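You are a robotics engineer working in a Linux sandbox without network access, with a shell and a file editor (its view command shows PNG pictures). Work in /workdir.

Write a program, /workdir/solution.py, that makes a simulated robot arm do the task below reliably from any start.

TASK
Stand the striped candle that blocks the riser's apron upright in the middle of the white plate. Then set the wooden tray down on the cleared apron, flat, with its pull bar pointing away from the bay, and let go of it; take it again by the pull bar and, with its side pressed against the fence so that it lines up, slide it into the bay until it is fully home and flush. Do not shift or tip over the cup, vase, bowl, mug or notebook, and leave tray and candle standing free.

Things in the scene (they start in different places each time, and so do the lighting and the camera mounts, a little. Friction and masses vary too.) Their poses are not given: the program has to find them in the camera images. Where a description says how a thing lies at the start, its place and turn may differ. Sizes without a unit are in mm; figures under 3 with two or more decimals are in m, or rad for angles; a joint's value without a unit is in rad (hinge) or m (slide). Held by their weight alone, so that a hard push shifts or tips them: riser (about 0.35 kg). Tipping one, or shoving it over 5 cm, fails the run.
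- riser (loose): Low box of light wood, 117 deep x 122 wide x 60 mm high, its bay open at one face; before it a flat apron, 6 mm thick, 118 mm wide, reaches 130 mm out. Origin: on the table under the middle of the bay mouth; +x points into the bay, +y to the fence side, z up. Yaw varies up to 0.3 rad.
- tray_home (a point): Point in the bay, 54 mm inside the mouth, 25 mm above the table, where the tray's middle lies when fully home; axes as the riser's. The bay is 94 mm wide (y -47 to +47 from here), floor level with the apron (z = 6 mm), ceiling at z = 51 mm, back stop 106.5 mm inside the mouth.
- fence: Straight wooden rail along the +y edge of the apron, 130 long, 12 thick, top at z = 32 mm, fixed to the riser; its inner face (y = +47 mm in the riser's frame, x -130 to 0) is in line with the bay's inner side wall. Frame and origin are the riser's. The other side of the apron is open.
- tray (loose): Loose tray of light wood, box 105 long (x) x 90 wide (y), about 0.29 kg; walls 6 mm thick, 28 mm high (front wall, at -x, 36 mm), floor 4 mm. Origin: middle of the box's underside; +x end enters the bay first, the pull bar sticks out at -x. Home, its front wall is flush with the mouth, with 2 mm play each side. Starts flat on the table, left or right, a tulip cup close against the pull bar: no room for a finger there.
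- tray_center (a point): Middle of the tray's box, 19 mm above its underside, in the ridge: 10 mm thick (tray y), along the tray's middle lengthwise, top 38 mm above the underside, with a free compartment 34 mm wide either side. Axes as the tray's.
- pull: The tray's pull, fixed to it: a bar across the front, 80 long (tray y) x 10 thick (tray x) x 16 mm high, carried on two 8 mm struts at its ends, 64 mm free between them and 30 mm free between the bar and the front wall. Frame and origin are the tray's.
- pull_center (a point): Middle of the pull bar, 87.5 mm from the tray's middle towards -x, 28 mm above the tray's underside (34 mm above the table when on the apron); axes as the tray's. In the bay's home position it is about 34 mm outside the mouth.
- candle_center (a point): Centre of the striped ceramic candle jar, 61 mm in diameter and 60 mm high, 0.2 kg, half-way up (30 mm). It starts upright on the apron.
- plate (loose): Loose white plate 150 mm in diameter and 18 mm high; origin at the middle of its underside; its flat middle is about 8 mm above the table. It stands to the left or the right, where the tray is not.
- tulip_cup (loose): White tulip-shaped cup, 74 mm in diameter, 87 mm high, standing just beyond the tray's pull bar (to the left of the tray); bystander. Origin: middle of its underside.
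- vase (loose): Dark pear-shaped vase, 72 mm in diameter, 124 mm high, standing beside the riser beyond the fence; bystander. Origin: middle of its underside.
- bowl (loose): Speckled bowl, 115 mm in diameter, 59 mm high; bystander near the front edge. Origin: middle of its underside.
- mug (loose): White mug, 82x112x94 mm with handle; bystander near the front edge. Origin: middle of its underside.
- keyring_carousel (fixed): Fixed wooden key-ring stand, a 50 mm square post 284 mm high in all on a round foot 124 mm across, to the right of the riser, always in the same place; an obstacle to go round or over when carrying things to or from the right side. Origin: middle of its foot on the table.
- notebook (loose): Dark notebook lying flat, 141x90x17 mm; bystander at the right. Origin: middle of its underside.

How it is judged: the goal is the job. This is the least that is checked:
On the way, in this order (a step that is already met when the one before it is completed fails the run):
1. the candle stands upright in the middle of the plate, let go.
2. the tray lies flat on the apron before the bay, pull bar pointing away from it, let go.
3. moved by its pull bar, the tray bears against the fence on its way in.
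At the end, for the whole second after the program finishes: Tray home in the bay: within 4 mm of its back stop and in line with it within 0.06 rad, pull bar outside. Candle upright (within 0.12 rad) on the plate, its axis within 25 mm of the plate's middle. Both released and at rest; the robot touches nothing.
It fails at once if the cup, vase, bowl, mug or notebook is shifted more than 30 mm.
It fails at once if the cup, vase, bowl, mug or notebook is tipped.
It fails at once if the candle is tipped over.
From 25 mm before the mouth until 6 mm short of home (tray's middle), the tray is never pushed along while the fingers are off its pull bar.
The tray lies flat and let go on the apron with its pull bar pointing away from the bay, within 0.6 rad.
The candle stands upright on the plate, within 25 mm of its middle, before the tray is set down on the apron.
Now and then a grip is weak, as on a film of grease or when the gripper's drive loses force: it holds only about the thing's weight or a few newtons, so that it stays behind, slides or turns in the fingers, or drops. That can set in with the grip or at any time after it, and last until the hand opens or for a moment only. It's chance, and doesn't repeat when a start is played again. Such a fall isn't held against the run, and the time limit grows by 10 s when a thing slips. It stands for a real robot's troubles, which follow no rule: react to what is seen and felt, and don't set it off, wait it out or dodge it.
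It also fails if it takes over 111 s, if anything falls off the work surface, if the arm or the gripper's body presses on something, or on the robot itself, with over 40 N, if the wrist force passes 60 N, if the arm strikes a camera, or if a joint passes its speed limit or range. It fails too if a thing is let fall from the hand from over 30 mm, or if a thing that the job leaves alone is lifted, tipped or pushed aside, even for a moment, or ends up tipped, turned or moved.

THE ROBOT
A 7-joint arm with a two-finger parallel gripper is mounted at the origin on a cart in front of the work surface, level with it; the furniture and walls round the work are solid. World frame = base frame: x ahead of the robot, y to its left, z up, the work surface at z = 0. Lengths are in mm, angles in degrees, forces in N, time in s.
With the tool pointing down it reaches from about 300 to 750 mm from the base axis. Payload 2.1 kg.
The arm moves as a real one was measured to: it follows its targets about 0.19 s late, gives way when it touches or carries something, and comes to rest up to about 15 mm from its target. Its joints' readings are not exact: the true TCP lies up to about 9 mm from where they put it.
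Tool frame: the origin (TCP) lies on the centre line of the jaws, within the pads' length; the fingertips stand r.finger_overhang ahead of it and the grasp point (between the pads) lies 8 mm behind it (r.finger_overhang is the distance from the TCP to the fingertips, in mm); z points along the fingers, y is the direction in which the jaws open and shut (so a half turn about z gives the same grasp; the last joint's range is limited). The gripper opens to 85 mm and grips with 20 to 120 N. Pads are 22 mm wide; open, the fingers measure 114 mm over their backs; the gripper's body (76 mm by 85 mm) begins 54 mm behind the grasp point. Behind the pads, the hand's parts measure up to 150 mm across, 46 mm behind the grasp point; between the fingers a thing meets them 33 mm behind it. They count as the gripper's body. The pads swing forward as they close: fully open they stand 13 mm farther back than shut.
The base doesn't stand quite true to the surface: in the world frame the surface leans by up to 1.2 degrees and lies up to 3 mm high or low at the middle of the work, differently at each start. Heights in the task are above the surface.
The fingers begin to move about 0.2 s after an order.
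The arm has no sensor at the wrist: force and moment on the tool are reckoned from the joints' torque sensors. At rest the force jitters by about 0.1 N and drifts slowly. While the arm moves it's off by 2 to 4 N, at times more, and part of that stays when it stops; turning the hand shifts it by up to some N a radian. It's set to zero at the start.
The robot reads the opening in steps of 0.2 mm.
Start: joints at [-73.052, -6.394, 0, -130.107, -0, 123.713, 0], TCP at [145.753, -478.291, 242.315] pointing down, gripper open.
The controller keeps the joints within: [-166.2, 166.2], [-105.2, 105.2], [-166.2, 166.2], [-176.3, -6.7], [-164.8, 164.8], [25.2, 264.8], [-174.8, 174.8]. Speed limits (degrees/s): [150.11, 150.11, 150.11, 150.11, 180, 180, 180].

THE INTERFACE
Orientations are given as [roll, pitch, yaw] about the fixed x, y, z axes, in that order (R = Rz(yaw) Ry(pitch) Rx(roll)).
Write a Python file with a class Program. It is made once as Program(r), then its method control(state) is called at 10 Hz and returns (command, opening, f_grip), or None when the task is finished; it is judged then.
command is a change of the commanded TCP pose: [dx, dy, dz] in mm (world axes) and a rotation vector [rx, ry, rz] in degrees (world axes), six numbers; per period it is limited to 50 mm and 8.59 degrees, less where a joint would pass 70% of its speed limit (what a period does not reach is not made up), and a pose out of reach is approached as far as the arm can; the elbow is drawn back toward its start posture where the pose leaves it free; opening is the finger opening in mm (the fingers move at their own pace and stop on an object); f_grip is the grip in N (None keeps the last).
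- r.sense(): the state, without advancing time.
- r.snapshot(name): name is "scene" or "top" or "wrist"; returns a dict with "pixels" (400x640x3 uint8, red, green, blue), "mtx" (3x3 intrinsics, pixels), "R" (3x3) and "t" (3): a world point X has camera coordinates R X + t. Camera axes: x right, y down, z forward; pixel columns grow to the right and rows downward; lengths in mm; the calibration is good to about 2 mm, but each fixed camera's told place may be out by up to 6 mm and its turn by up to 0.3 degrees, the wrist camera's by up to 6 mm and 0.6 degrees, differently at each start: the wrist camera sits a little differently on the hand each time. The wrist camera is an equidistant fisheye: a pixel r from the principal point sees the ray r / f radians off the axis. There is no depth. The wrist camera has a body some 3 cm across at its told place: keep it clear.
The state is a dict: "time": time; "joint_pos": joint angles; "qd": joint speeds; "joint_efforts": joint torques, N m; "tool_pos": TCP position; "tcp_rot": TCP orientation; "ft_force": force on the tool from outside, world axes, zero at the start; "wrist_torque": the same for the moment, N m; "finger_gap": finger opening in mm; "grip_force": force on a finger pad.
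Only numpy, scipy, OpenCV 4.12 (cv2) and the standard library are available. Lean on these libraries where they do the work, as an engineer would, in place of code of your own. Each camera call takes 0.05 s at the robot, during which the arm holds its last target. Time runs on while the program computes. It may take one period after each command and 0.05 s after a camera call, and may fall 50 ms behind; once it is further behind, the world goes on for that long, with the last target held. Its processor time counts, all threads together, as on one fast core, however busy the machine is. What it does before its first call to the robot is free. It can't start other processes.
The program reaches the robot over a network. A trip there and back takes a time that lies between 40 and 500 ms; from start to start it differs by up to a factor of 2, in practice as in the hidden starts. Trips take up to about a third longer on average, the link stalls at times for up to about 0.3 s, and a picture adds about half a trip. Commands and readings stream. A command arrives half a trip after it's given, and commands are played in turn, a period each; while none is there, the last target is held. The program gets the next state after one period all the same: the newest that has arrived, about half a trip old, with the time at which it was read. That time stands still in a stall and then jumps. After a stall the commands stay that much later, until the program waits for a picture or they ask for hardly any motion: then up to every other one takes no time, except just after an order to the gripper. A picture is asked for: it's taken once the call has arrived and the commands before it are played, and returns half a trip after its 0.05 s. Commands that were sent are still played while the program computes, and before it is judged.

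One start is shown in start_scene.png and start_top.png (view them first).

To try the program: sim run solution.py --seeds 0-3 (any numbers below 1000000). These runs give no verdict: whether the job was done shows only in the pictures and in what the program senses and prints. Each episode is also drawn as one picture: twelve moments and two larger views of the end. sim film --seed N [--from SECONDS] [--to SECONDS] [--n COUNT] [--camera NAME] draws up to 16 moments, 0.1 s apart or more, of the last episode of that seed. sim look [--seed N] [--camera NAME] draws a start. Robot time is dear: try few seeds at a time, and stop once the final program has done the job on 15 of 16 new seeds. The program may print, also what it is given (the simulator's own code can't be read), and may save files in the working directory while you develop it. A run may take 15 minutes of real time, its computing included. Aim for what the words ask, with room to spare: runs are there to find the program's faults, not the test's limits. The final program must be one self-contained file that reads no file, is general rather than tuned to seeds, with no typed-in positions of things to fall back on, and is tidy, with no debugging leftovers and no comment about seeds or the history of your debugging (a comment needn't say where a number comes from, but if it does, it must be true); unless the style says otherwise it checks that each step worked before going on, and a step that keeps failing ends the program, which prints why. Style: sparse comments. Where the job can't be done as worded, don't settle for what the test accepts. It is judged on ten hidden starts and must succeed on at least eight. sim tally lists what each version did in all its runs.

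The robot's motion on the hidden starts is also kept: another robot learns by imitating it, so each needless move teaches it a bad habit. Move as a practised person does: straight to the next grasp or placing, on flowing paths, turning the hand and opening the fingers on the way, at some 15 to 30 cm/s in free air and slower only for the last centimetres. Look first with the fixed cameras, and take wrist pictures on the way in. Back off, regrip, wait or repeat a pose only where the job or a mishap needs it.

View /workdir/start_scene.png

View /workdir/start_top.png

```bash
cd /workdir; ls -la; sim --help; sim run --help; sim look --help; sim film --help; nproc; python3 -V
```

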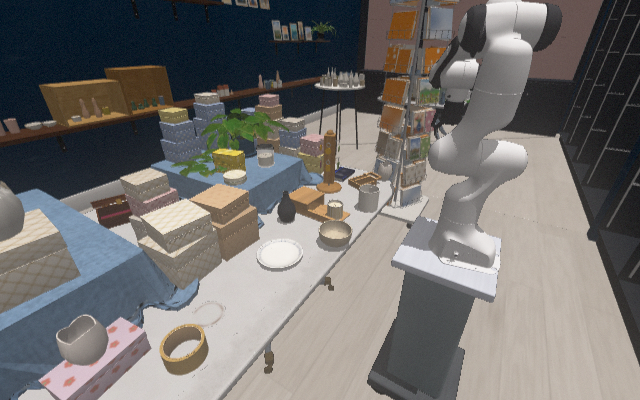

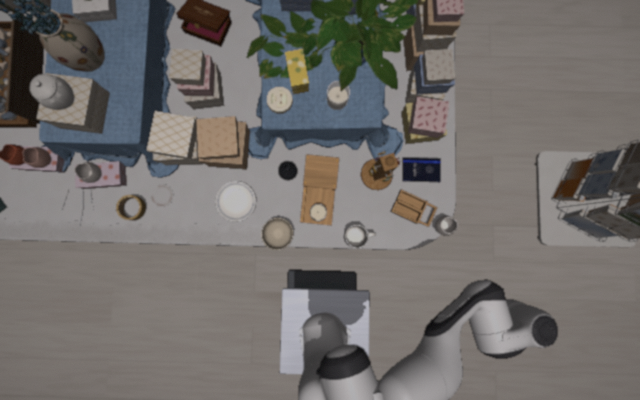

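```text
total 756
drwxr-xr-x  3 agent agent   4096 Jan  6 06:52 .
drwxr-xr-x 23 root  root    4096 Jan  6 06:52 ..
drwxr-xr-x  2 agent agent   4096 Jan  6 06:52 pics
-rw-r--r--  1 agent agent 434865 Jan  1  1970 start_scene.png
-rw-r--r--  1 agent agent 320196 Jan  1  1970 start_top.png
usage: sim [-h] {run,look,film,tally} ...

positional arguments:
  {run,look,film,tally}

options:
  -h, --help            show this help message and exit
usage: sim run [-h] [--seeds SEEDS] [--film] program

positional arguments:
  program

options:
  -h, --help     show this help message and exit
  --seeds SEEDS
  --film
usage: sim look [-h] [--seed SEED] [--camera CAMERA]

options:
  -h, --help       show this help message and exit
  --seed SEED
  --camera CAMERA
usage: sim film [-h] [--seed SEED] [--from START] [--to STOP] [--n N]
                [--camera CAMERA]

options:
  -h, --help       show this help message and exit
  --seed SEED
  --from START
  --to STOP
  --n N
  --camera CAMERA
4
Python 3.13.15
```

```bash
cd /workdir; mkdir -p data; cat > grab.py <<'E'
import numpy as np, pickle, time, os
class Program:
    def __init__(s, r):
        s.r=r
        print([a for a in dir(r) if not a.startswith('_')], r.finger_overhang)
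    def control(s, st):
        d={'st':st}
        for n in ('top','scene','wrist'):
            d[n]=s.r.snapshot(n); print(n, s.r.sense()['time'])
        k=len(os.listdir('/workdir/data'))
        pickle.dump(d,open('/workdir/data/g%d_%d.pkl'%(k,os.getpid()),'wb'))
        print(k,st)
        for n in ('top','scene','wrist'): print(n,{a:np.round(b,4).tolist() for a,b in d[n].items() if a!='pixels'})
        return None
E
time sim run grab.py --seeds 0-1; ls data pics
```

```text
seed 0: ran (2.53 s)
  peaks (forces smoothed over 0.04 s; joint_speed as a share of its limit): {'wrist_N': 0.09, 'joint_speed': 0.0}
  printed:
    ['PlanningError', 'finger_overhang', 'sense', 'snapshot'] 11.0
    top 0.2667
    scene 0.7
    wrist 1.1167
    1 {'time': 0.0, 'joint_pos': array([-7.30523863e+01, -6.27877077e+00,  4.77616396e-04, -1.30129391e+02,
            1.15809762e-05,  1.23721988e+02,  4.60522238e-04]), 'qd': array([-0.20038884, -0.11073014, -0.1527456 , -0.05447983,  0.08079704,
            0.3066848 ,  0.1200434 ]), 'joint_efforts': array([ -0.1233802 , -26.68409039,  -0.19508052,  23.2367058 ,
             0.66579161,   2.48493519,   0.07881655]), 'tool_pos': array([ 145.6664012 , -478.00202356,  241.14659349]), 'tcp_rot': array([ 1.79999956e+02,  1.28632358e-01, -7.30523786e+01]), 'ft_force': array([0., 0., 0.]), 'wrist_torque': array([-0.00224233, -0.00145042, -0.00337282]), 'grip_force': 0.0, 'finger_gap': 85.491}
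    top {'mtx': [[418.2829, 0.0, 311.5918], [0.0, 418.2829, 195.565], [0.0, 0.0, 1.0]], 'R': [[0.0027, -1.0, -0.0095], [-0.9951, -0.0017, -0.0985], [0.0985, 0.0097, -0.9951]], 't': [57.5659, 510.1734, 1485.3434]}
    scene {'mtx': [[291.3792, 0.0, 318.5067], [0.0, 291.3792, 198.2605], [0.0, 0.0, 1.0]], 'R': [[-0.8599, -0.5097, -0.0275], [-0.2339, 0.4415, -0.8662], [0.4537, -0.7385, -0.4989]], 't': [422.2142, 143.7461, 993.5845]}
    wrist {'mtx': [[309.7069, 0.0, 321.8367], [0.0, 309.7069, 200.0603], [0.0, 0.0, 1.0]], 'R': [[0.9565, 0.2917, -0.0002], [0.2779, -0.9107, 0.3055], [0.0889, -0.2923, -0.9522]], 't': [10.8409, -515.0817, 226.127]}
seed 1: ran (2.3 s)
  peaks (forces smoothed over 0.04 s; joint_speed as a share of its limit): {'wrist_N': 0.05, 'joint_speed': 0.0}
  printed:
    ['PlanningError', 'finger_overhang', 'sense', 'snapshot'] 11.0
    top 0.2333
    scene 0.5667
    wrist 0.8917
    0 {'time': 0.0, 'joint_pos': array([-7.30520659e+01, -6.27965395e+00,  5.57251975e-05, -1.30129996e+02,
            9.33353272e-05,  1.23722757e+02, -1.25234592e-04]), 'qd': array([-0.17911399,  0.01062859,  0.2280945 ,  0.15593781,  0.12002643,
            0.16140886,  0.1041579 ]), 'joint_efforts': array([  0.39812678, -26.80791926,   0.3983377 ,  23.23773017,
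             0.71659065,   2.48978945,   0.07782667]), 'tool_pos': array([ 145.66607478, -478.00280304,  241.15068988]), 'tcp_rot': array([-1.79999928e+02,  1.27585284e-01, -7.30519371e+01]), 'ft_force': array([0., 0., 0.]), 'wrist_torque': array([ 0.00332833, -0.00761508,  0.002253  ]), 'grip_force': 0.0, 'finger_gap': 85.491}
    top {'mtx': [[418.2829, 0.0, 311.5918], [0.0, 418.2829, 195.565], [0.0, 0.0, 1.0]], 'R': [[-0.0192, -0.9998, 0.0054], [-0.998, 0.0188, -0.0606], [0.0604, -0.0066, -0.9982]], 't': [51.1612, 476.2472, 1497.6454]}
    scene {'mtx': [[291.3792, 0.0, 318.5067], [0.0, 291.3792, 198.2605], [0.0, 0.0, 1.0]], 'R': [[-0.8383, -0.5451, 0.0103], [-0.2806, 0.4152, -0.8654], [0.4675, -0.7283, -0.501]], 't': [467.1772, 158.7989, 992.4123]}
    wrist {'mtx': [[309.7069, 0.0, 321.8367], [0.0, 309.7069, 200.0603], [0.0, 0.0, 1.0]], 'R': [[0.9565, 0.2917, -0.0002], [0.2779, -0.9107, 0.3055], [0.0889, -0.2923, -0.9522]], 't': [10.8425, -515.0843, 226.1259]}
2 run
data:
g0_865.pkl
g1_864.pkl

pics:

real	0m16.463s
user	0m0.049s
sys	0m0.007s
```

```bash
cd /workdir; rm data/*; cat > grab.py <<'E'
import numpy as np, pickle, time, os
class Program:
    def __init__(s, r):
        s.r=r
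    def control(s, st):
        d={'st':st}
        for n in ('top','scene'):
            d[n]=s.r.snapshot(n)
        k='%d'%(abs(d['top']['t'][0])*1000)
        pickle.dump(d,open('/workdir/data/g%s.pkl'%k,'wb'))
        print(k, s.r.sense()['time'])
        return None
E
time sim run grab.py --seeds 0-15 > grab.log; cat grab.log | grep -v peaks| paste - - - ; ls pics; sim look --seed 0 --camera wrist; sim tally
```

```text
seed 0: ran (2.13 s)	  printed:	    57565 0.7
seed 1: ran (1.97 s)	  printed:	    51161 0.5667
seed 2: ran (2.05 s)	  printed:	    61568 0.6333
seed 3: ran (1.9 s)	  printed:	    51338 0.525
seed 4: ran (1.96 s)	  printed:	    53522 0.5917
seed 5: ran (2.11 s)	  printed:	    53053 0.7333
seed 6: ran (2.0 s)	  printed:	    24376 0.6
seed 7: ran (1.85 s)	  printed:	    30327 0.4833
seed 8: ran (1.85 s)	  printed:	    49753 0.475
seed 9: ran (1.99 s)	  printed:	    57358 0.6083
seed 10: ran (2.05 s)	  printed:	    40721 0.65
seed 11: ran (1.93 s)	  printed:	    43264 0.5167
seed 12: ran (1.98 s)	  printed:	    28819 0.5333
seed 13: ran (1.87 s)	  printed:	    63630 0.475
seed 14: ran (2.01 s)	  printed:	    62695 0.575
seed 15: ran (1.88 s)	  printed:	    57277 0.4917
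16 run		
picture: /workdir/pics/look_1.png
version 1, grab.py: 2 runs, on seeds 0-1; peak wrist force 0 N, highest fall 0 mm, largest shift of a thing to be left alone 0 mm
version 2, grab.py: 16 runs, on seeds 0-15; peak wrist force 0 N, highest fall 0 mm, largest shift of a thing to be left alone 0 mm
The program as it stands hasn't run.

real	0m40.736s
user	0m0.028s
sys	0m0.020s
```

```bash
cd /workdir; cat > util.py <<'E'
import numpy as np, cv2, pickle, re
L=open('/workdir/grab.log').read()
KEY={int(a):b for a,b in re.findall(r'seed (\d+):.*?printed:\s+(\d+)',L,re.S)}
def load(s): return pickle.load(open('/workdir/data/g%s.pkl'%KEY[s],'rb'))
def ortho(c,z,x0=250,x1=750,y0=-520,y1=520,res=1.0):
    X,Y=np.meshgrid(np.arange(x1,x0,-res),np.arange(y1,y0,-res),indexing='ij')
    P=np.stack([X,Y,np.full_like(X,z)],-1)@c['R'].T+c['t']
    uv=(P/P[...,2:])@c['mtx'].T
    return cv2.remap(c['pixels'],uv[...,0].astype('f4'),uv[...,1].astype('f4'),cv2.INTER_CUBIC)
def save(n,im): cv2.imwrite('/workdir/'+n,im[...,::-1])
E
python3 -c "
from util import *
for k in (0,1):
  ims=[ortho(load(s)['top'],20.) for s in range(8*k,8*k+8)]
  save('o%d.png'%k,np.vstack([np.hstack(ims[i:i+2]) for i in range(0,8,2)]))
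ims=[cv2.resize(load(s)['scene']['pixels'][110:290,220:420],None,fx=4,fy=4,interpolation=cv2.INTER_CUBIC) for s in range(4)]
save('s.png',np.vstack([np.hstack(ims[i:i+2]) for i in range(0,4,2)]))
"
```

View /workdir/o0.png

View /workdir/o1.png

View /workdir/s.png

View /workdir/pics/look_1.png

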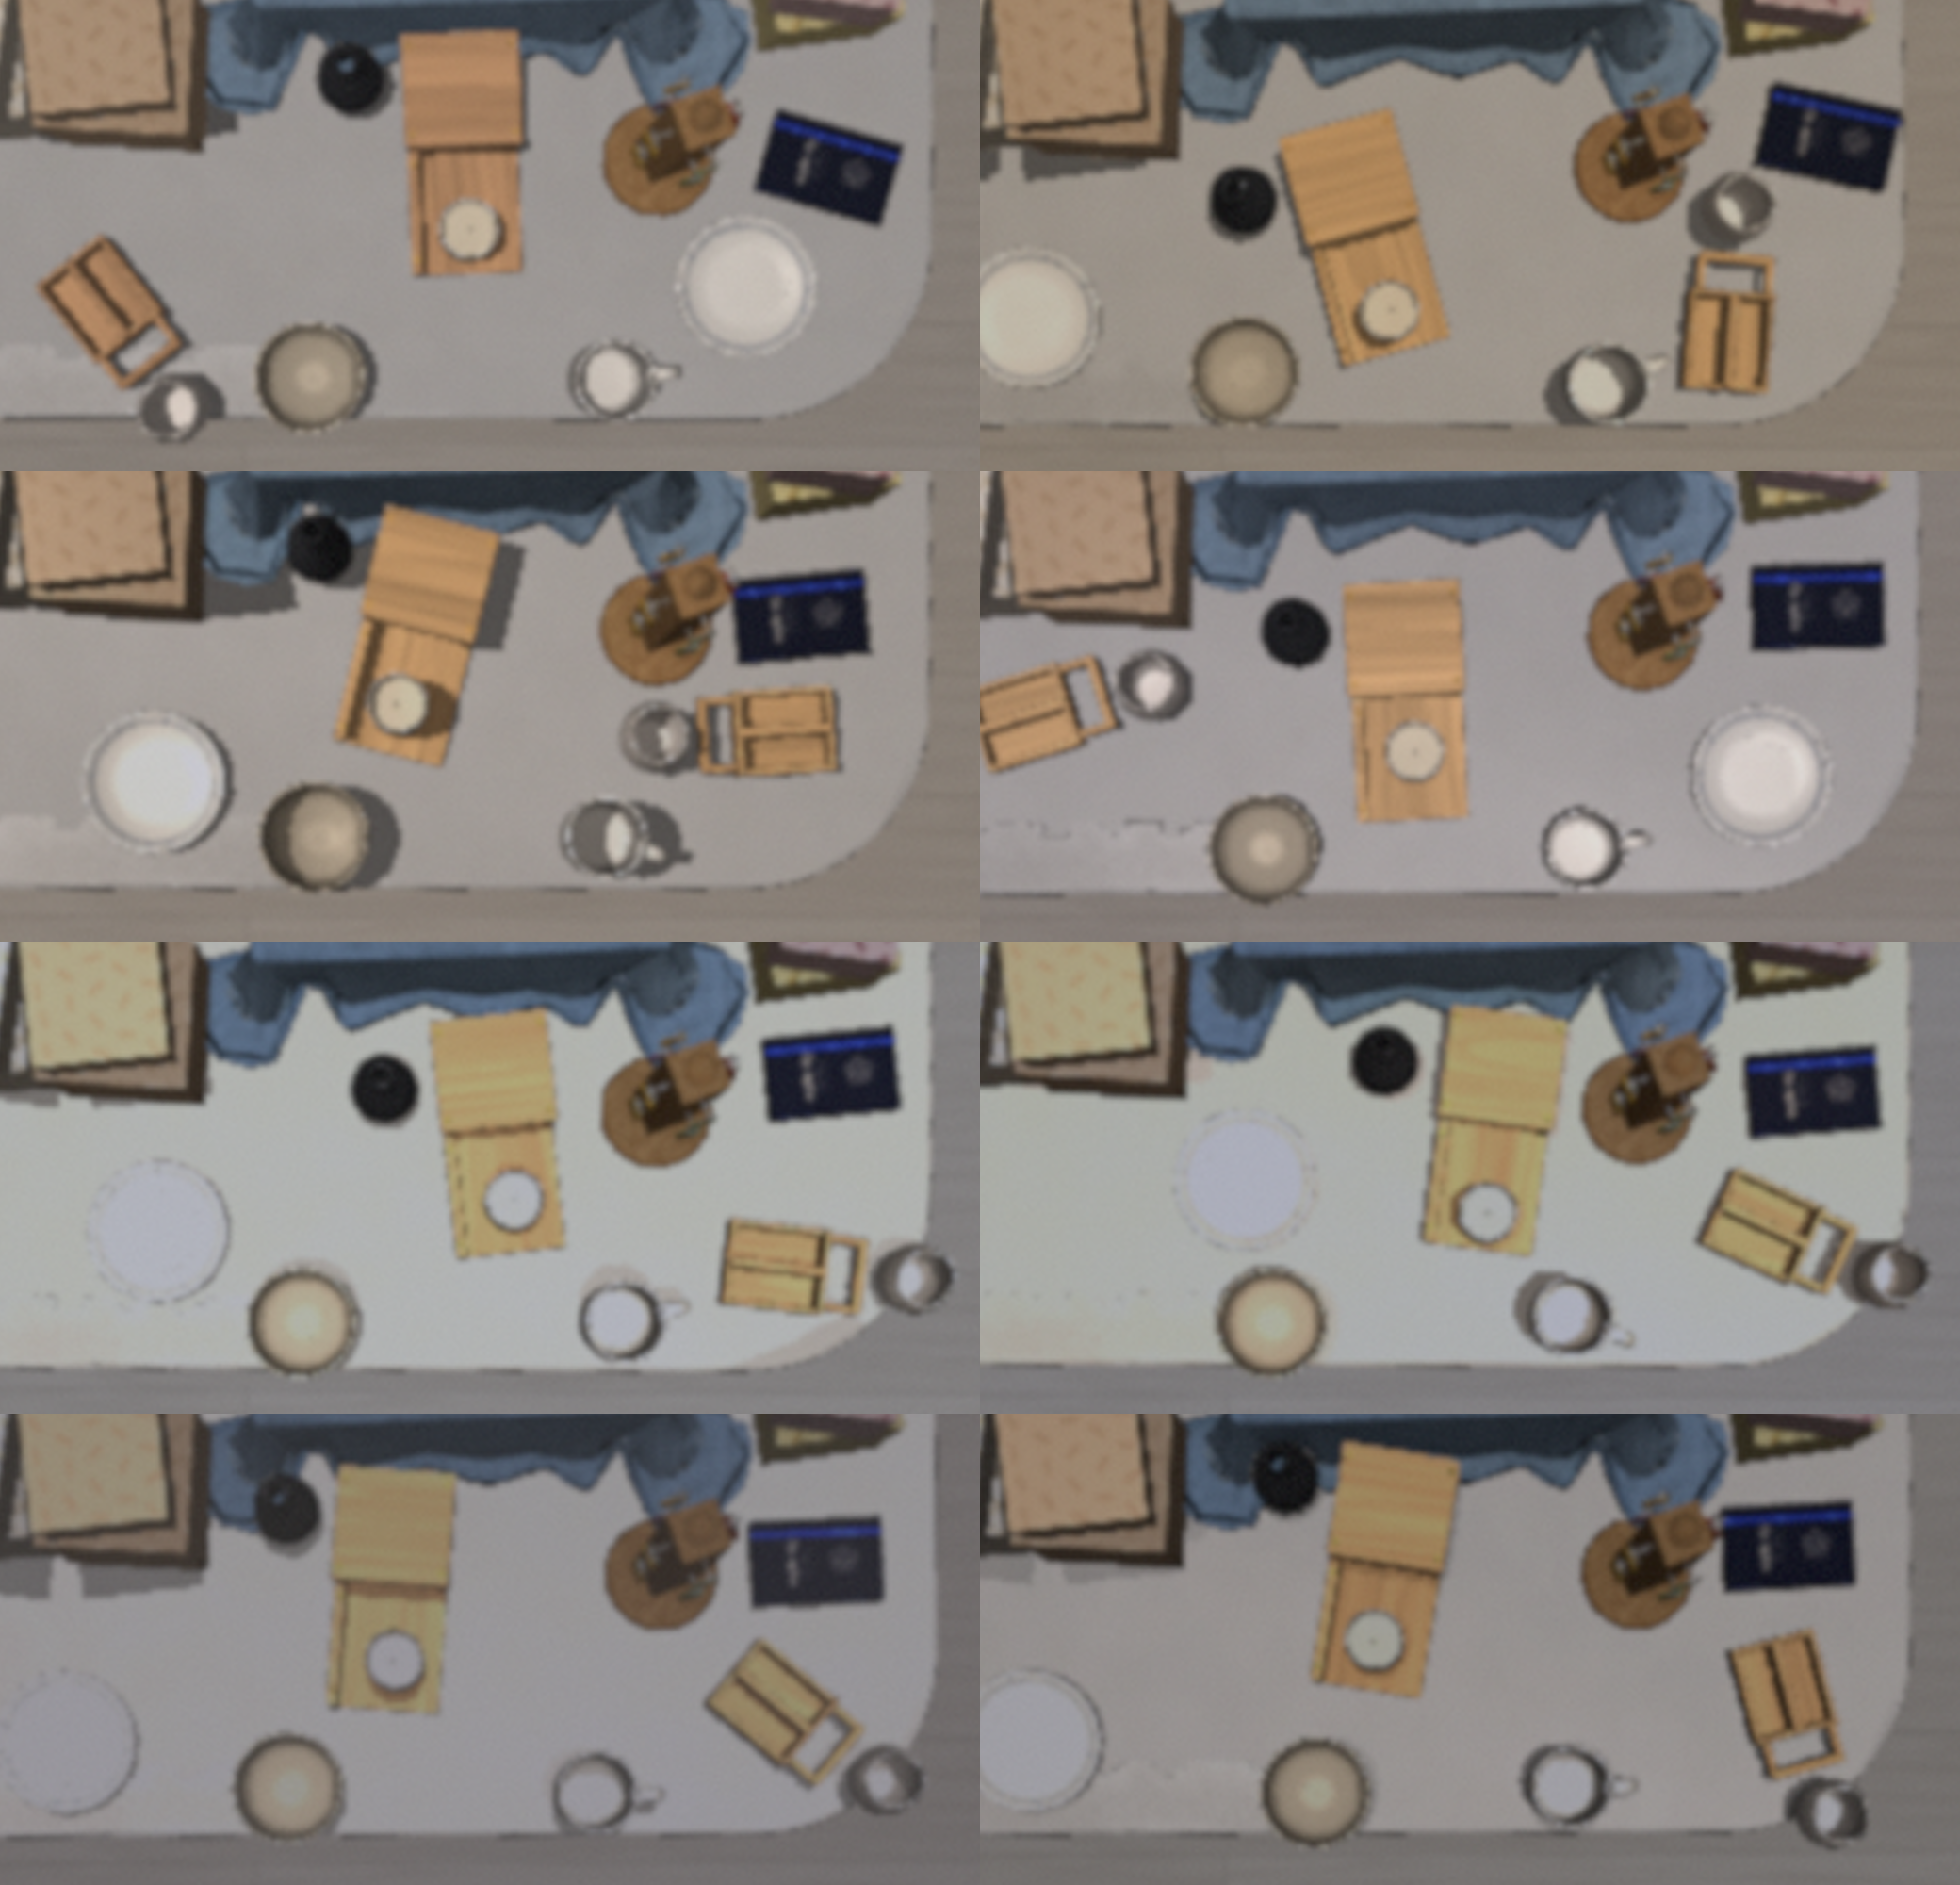

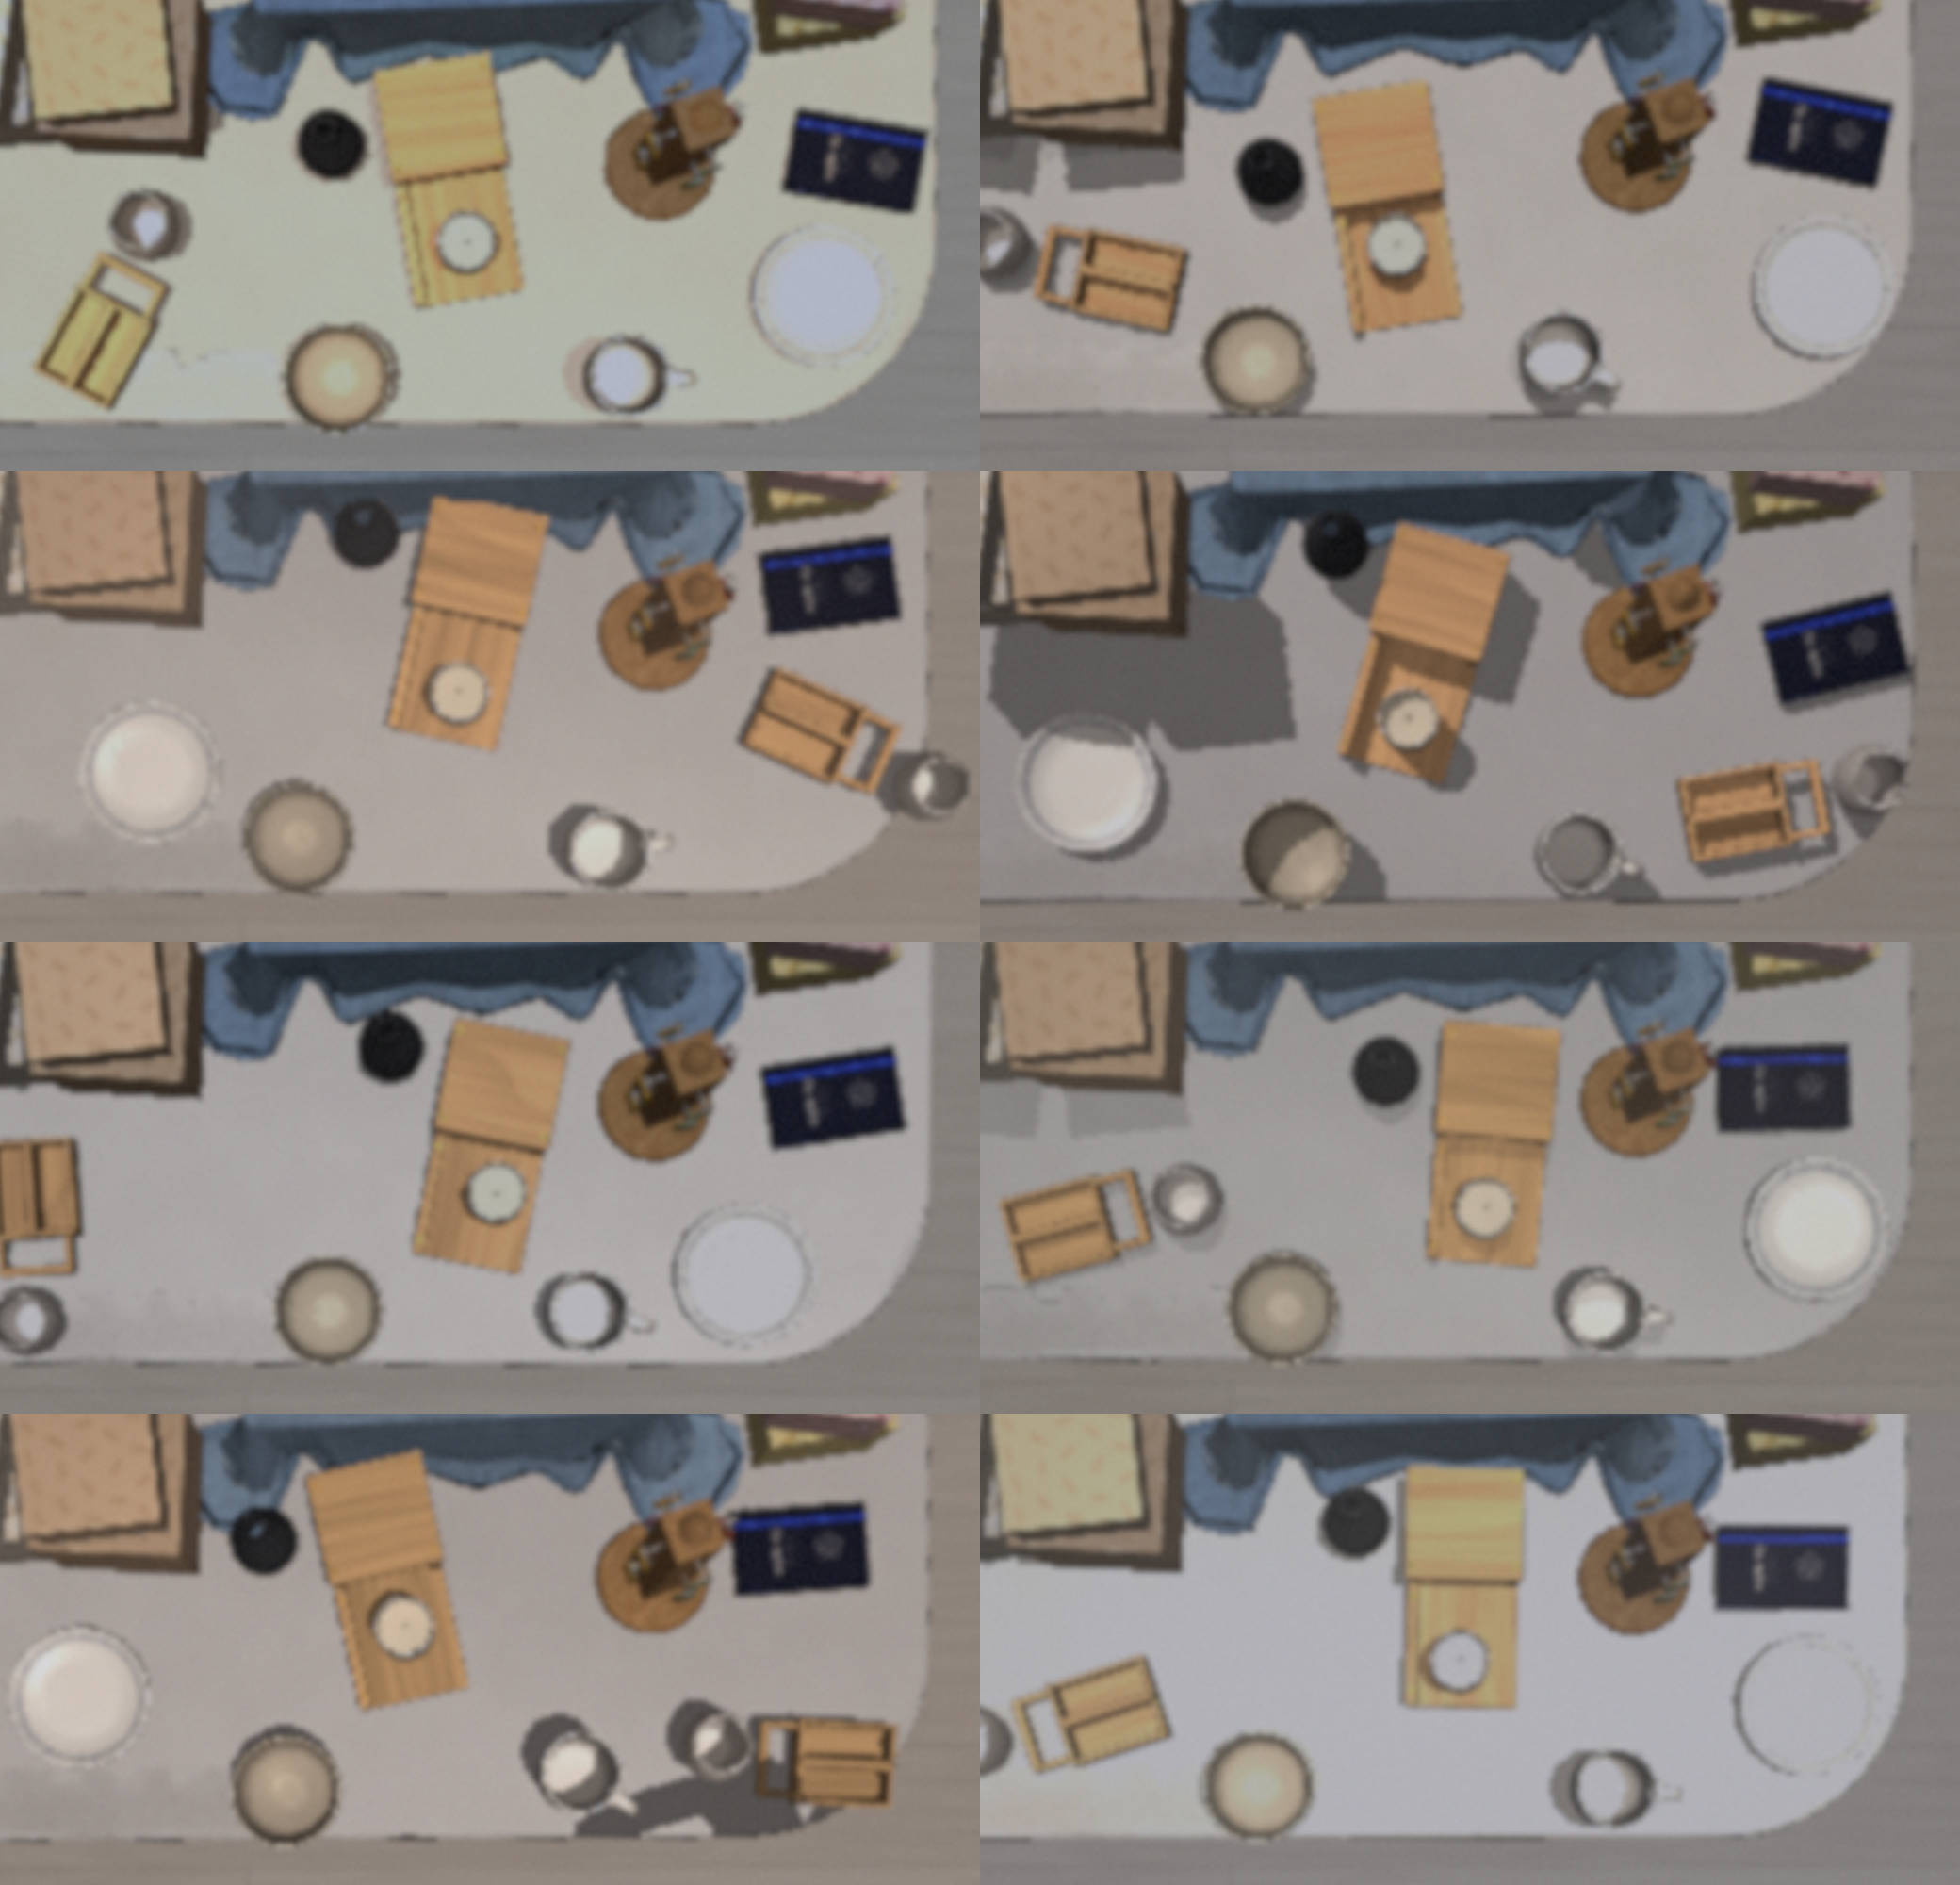

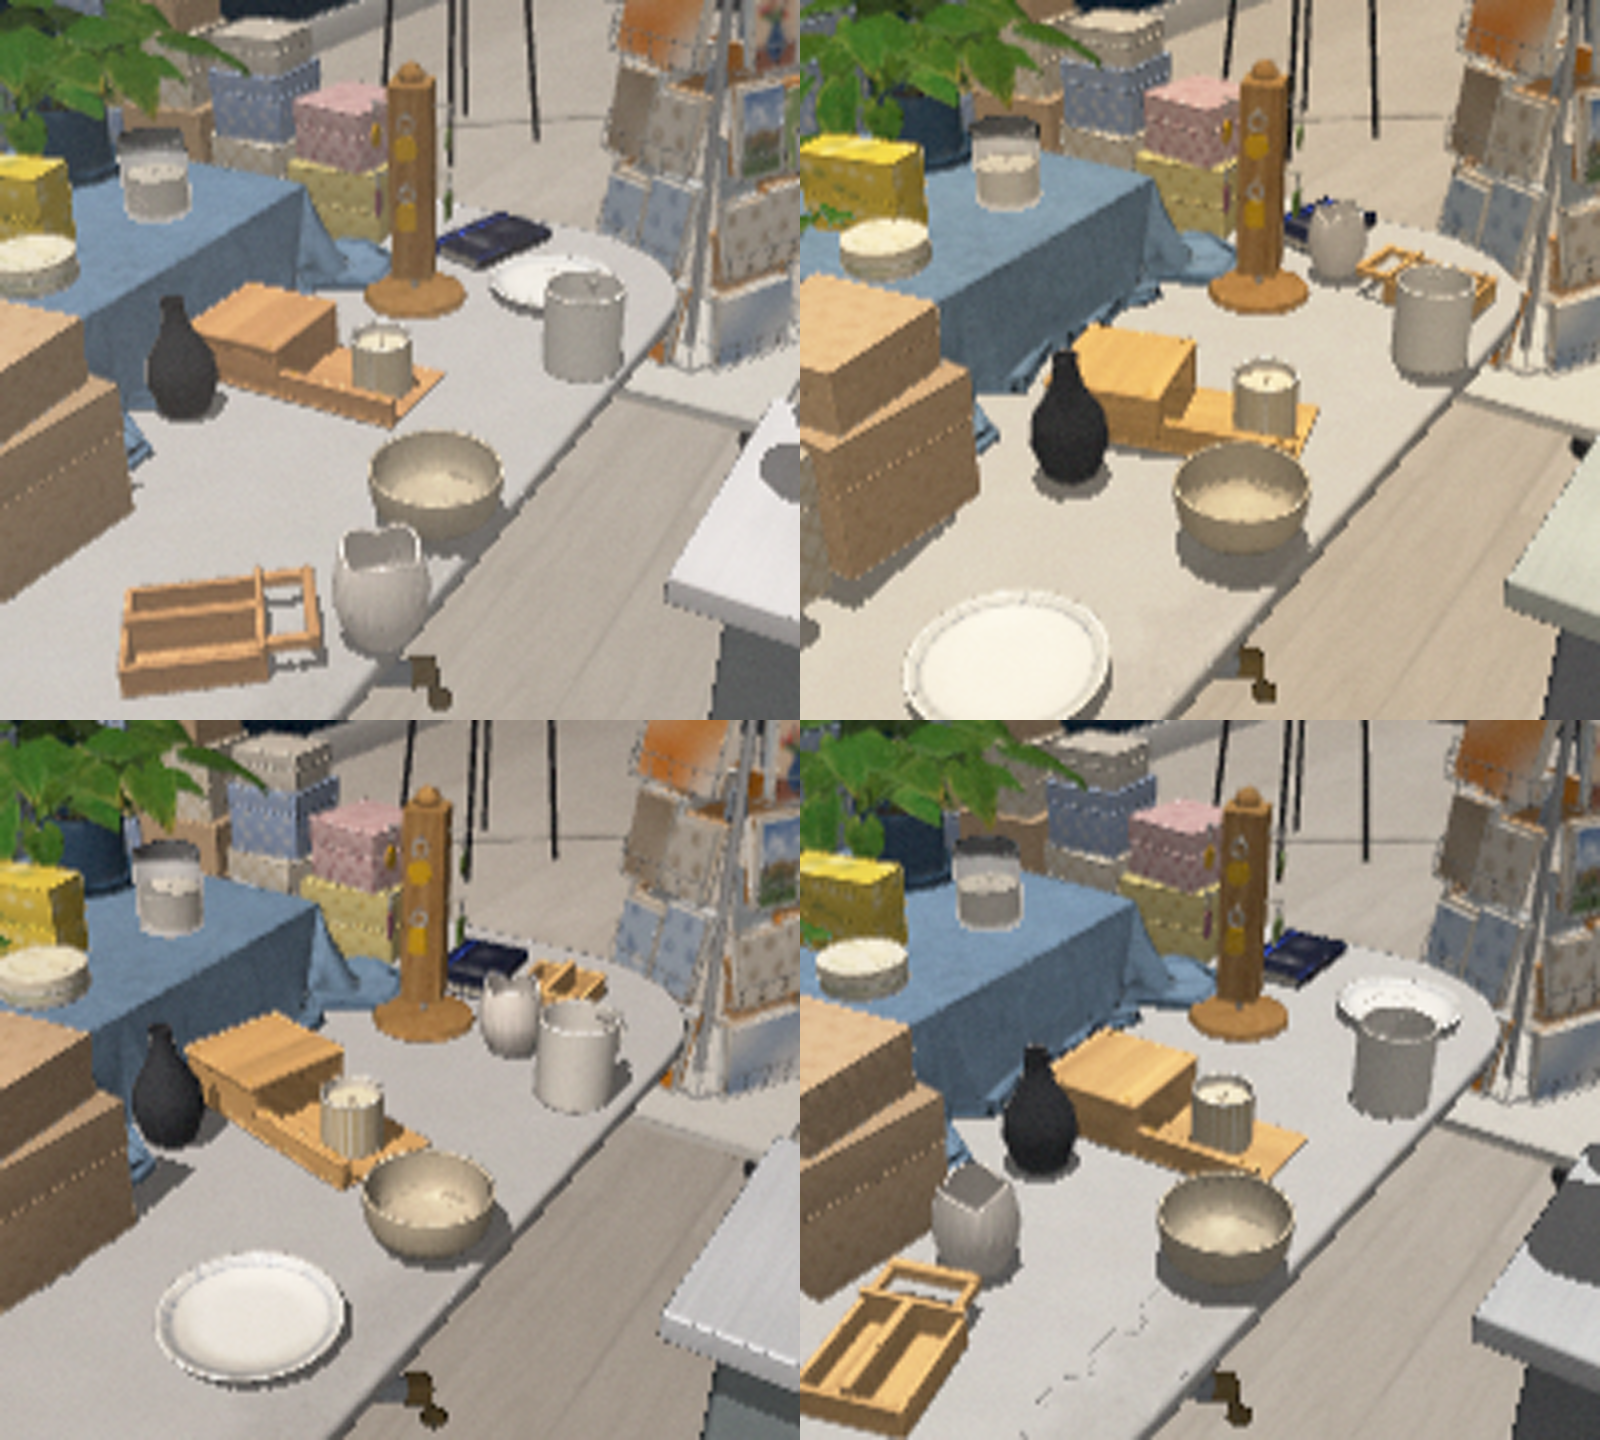

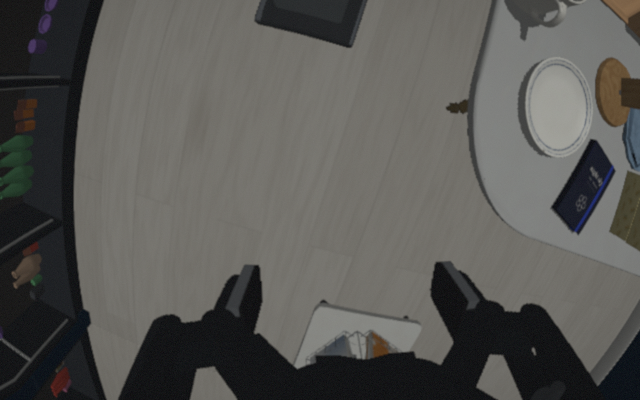

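```bash
cd /workdir; cat > coarse.py <<'E'
import numpy as np, cv2
from scipy import ndimage
RES=4.0
X1,Y1,NX,NY=760.,680.,130,320
def project(c,P):
    Q=P@c['R'].T+c['t']; return (Q/Q[...,2:])@c['mtx'].T[:, :2]
def plan_view(c,z):
    X,Y=np.meshgrid(X1-RES*np.arange(NX),Y1-RES*np.arange(NY),indexing='ij')
    uv=project(c,np.stack([X,Y,np.full_like(X,z)],-1)).astype('f4')
    return cv2.remap(c['pixels'],uv[...,0],uv[...,1],cv2.INTER_LINEAR).astype('f4')
def woodness(im):
    table=np.median(im[50:110,40:270].reshape(-1,3),0)
    n=im/table
    return (n[...,0]-n[...,2])/(n[...,0]+n[...,2]+0.15)
def match(w,shape,yaws,half):
    g=-RES*np.arange(-half,half+1); X,Y=np.meshgrid(g,g,indexing='ij')
    best=(-9,)
    for a in yaws:
        c,s=np.cos(a),np.sin(a)
        k=shape(c*X+s*Y,-s*X+c*Y).astype('f4')
        k=np.where(k>0,k/k[k>0].sum(),k/-k[k<0].sum()).astype('f4')
        _,v,_,(j,i)=cv2.minMaxLoc(cv2.filter2D(w,-1,k,borderType=cv2.BORDER_CONSTANT))
        if v>best[0]: best=(v,X1-RES*i,Y1-RES*j,a)
    return best
def rect(x,y,x0,x1,h): return (x>x0)&(x<x1)&(abs(y)<h)
def riser_shape(x,y):
    return 2.*rect(x,y,-130,120,60)-rect(x,y,-146,136,76)-rect(x,y,-125,-10,45)
def tray_shape(x,y):
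    body=rect(x,y,-52.5,52.5,45)|rect(x,y,-92.5,-52,40)
    return 2.*body-rect(x,y,-104,66,58)-4*rect(x,y,-80,-55,30)
def detect(top):
    w=np.clip((woodness(plan_view(top,25.))-0.08)/0.14,0,1)
    r=match(w,riser_shape,np.arange(-.4,.41,.05),42)
    t=match(w,tray_shape,np.radians(np.arange(0,360,7.5)),31)
    return w,r,t
if __name__=='__main__':
    from util import *
    import time
    ims=[]
    for s in range(16):
        d=load(s); t0=time.time(); w,r,t=detect(d['top']); print(s,np.round(r,2),np.round(t,2),time.time()-t0)
        ims.append(cv2.resize(np.clip(woodness(plan_view(d['top'],25.))*600,0,255).astype('u1'),None,fx=1.5,fy=1.5))
    cv2.imwrite('o0.png',np.vstack([np.hstack(ims[i:i+4]) for i in range(0,16,4)]))
E
python3 coarse.py
```

View /workdir/o0.png

```text
0 [8.70e-01 5.92e+02 2.80e+01 5.00e-02] [  0.89 432.   412.     0.65] 1.826735019683838
1 [9.00e-01 5.04e+02 1.12e+02 2.50e-01] [   0.86  388.   -272.      3.01] 1.1826961040496826
2 [ 8.8e-01  5.8e+02  7.6e+01 -2.5e-01] [   0.85  476.   -312.      4.84] 1.1051452159881592
3 [9.10e-01 5.12e+02 6.80e+01 5.00e-02] [  0.84 488.   472.     1.83] 1.170095443725586
4 [ 8.40e-01  5.52e+02 -8.00e+00  1.00e-01] [   0.82  408.   -300.      1.44] 1.1307454109191895
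5 [ 8.20e-01  5.56e+02 -2.40e+01 -1.50e-01] [   0.8   448.   -308.      1.18] 1.1287310123443604
6 [ 6.70e-01  5.68e+02  1.04e+02 -5.00e-02] [   0.6   444.   -296.      0.92] 1.237574577331543
7 [ 8.80e-01  5.88e+02  9.20e+01 -1.50e-01] [ 8.80e-01  4.60e+02 -3.32e+02  2.60e-01] 1.1344866752624512
8 [7.70e-01 5.64e+02 4.40e+01 1.50e-01] [  0.65 384.   420.     2.62] 1.1245334148406982
9 [9.00e-01 5.36e+02 8.80e+01 1.50e-01] [  0.85 452.   364.     4.45] 1.1870214939117432
10 [ 9.00e-01  5.96e+02  2.40e+01 -2.00e-01] [   0.86  480.   -332.      1.18] 1.1250650882720947
11 [ 8.9e-01  5.6e+02  4.8e+01 -2.5e-01] [   0.83  388.   -280.      1.7 ] 1.135765790939331
12 [ 9.0e-01  5.4e+02  0.0e+00 -2.0e-01] [  0.8 488.  480.    0. ] 1.11350417137146
13 [ 8.9e-01  5.4e+02 -2.4e+01 -1.0e-01] [  0.84 448.   436.     1.83] 1.1630005836486816
14 [8.80e-01 5.76e+02 1.08e+02 2.00e-01] [   0.83  380.   -372.      4.71] 1.1115992069244385
15 [  0.79 572.     8.    -0.  ] [  0.74 432.   384.     4.97] 1.1112873554229736
```

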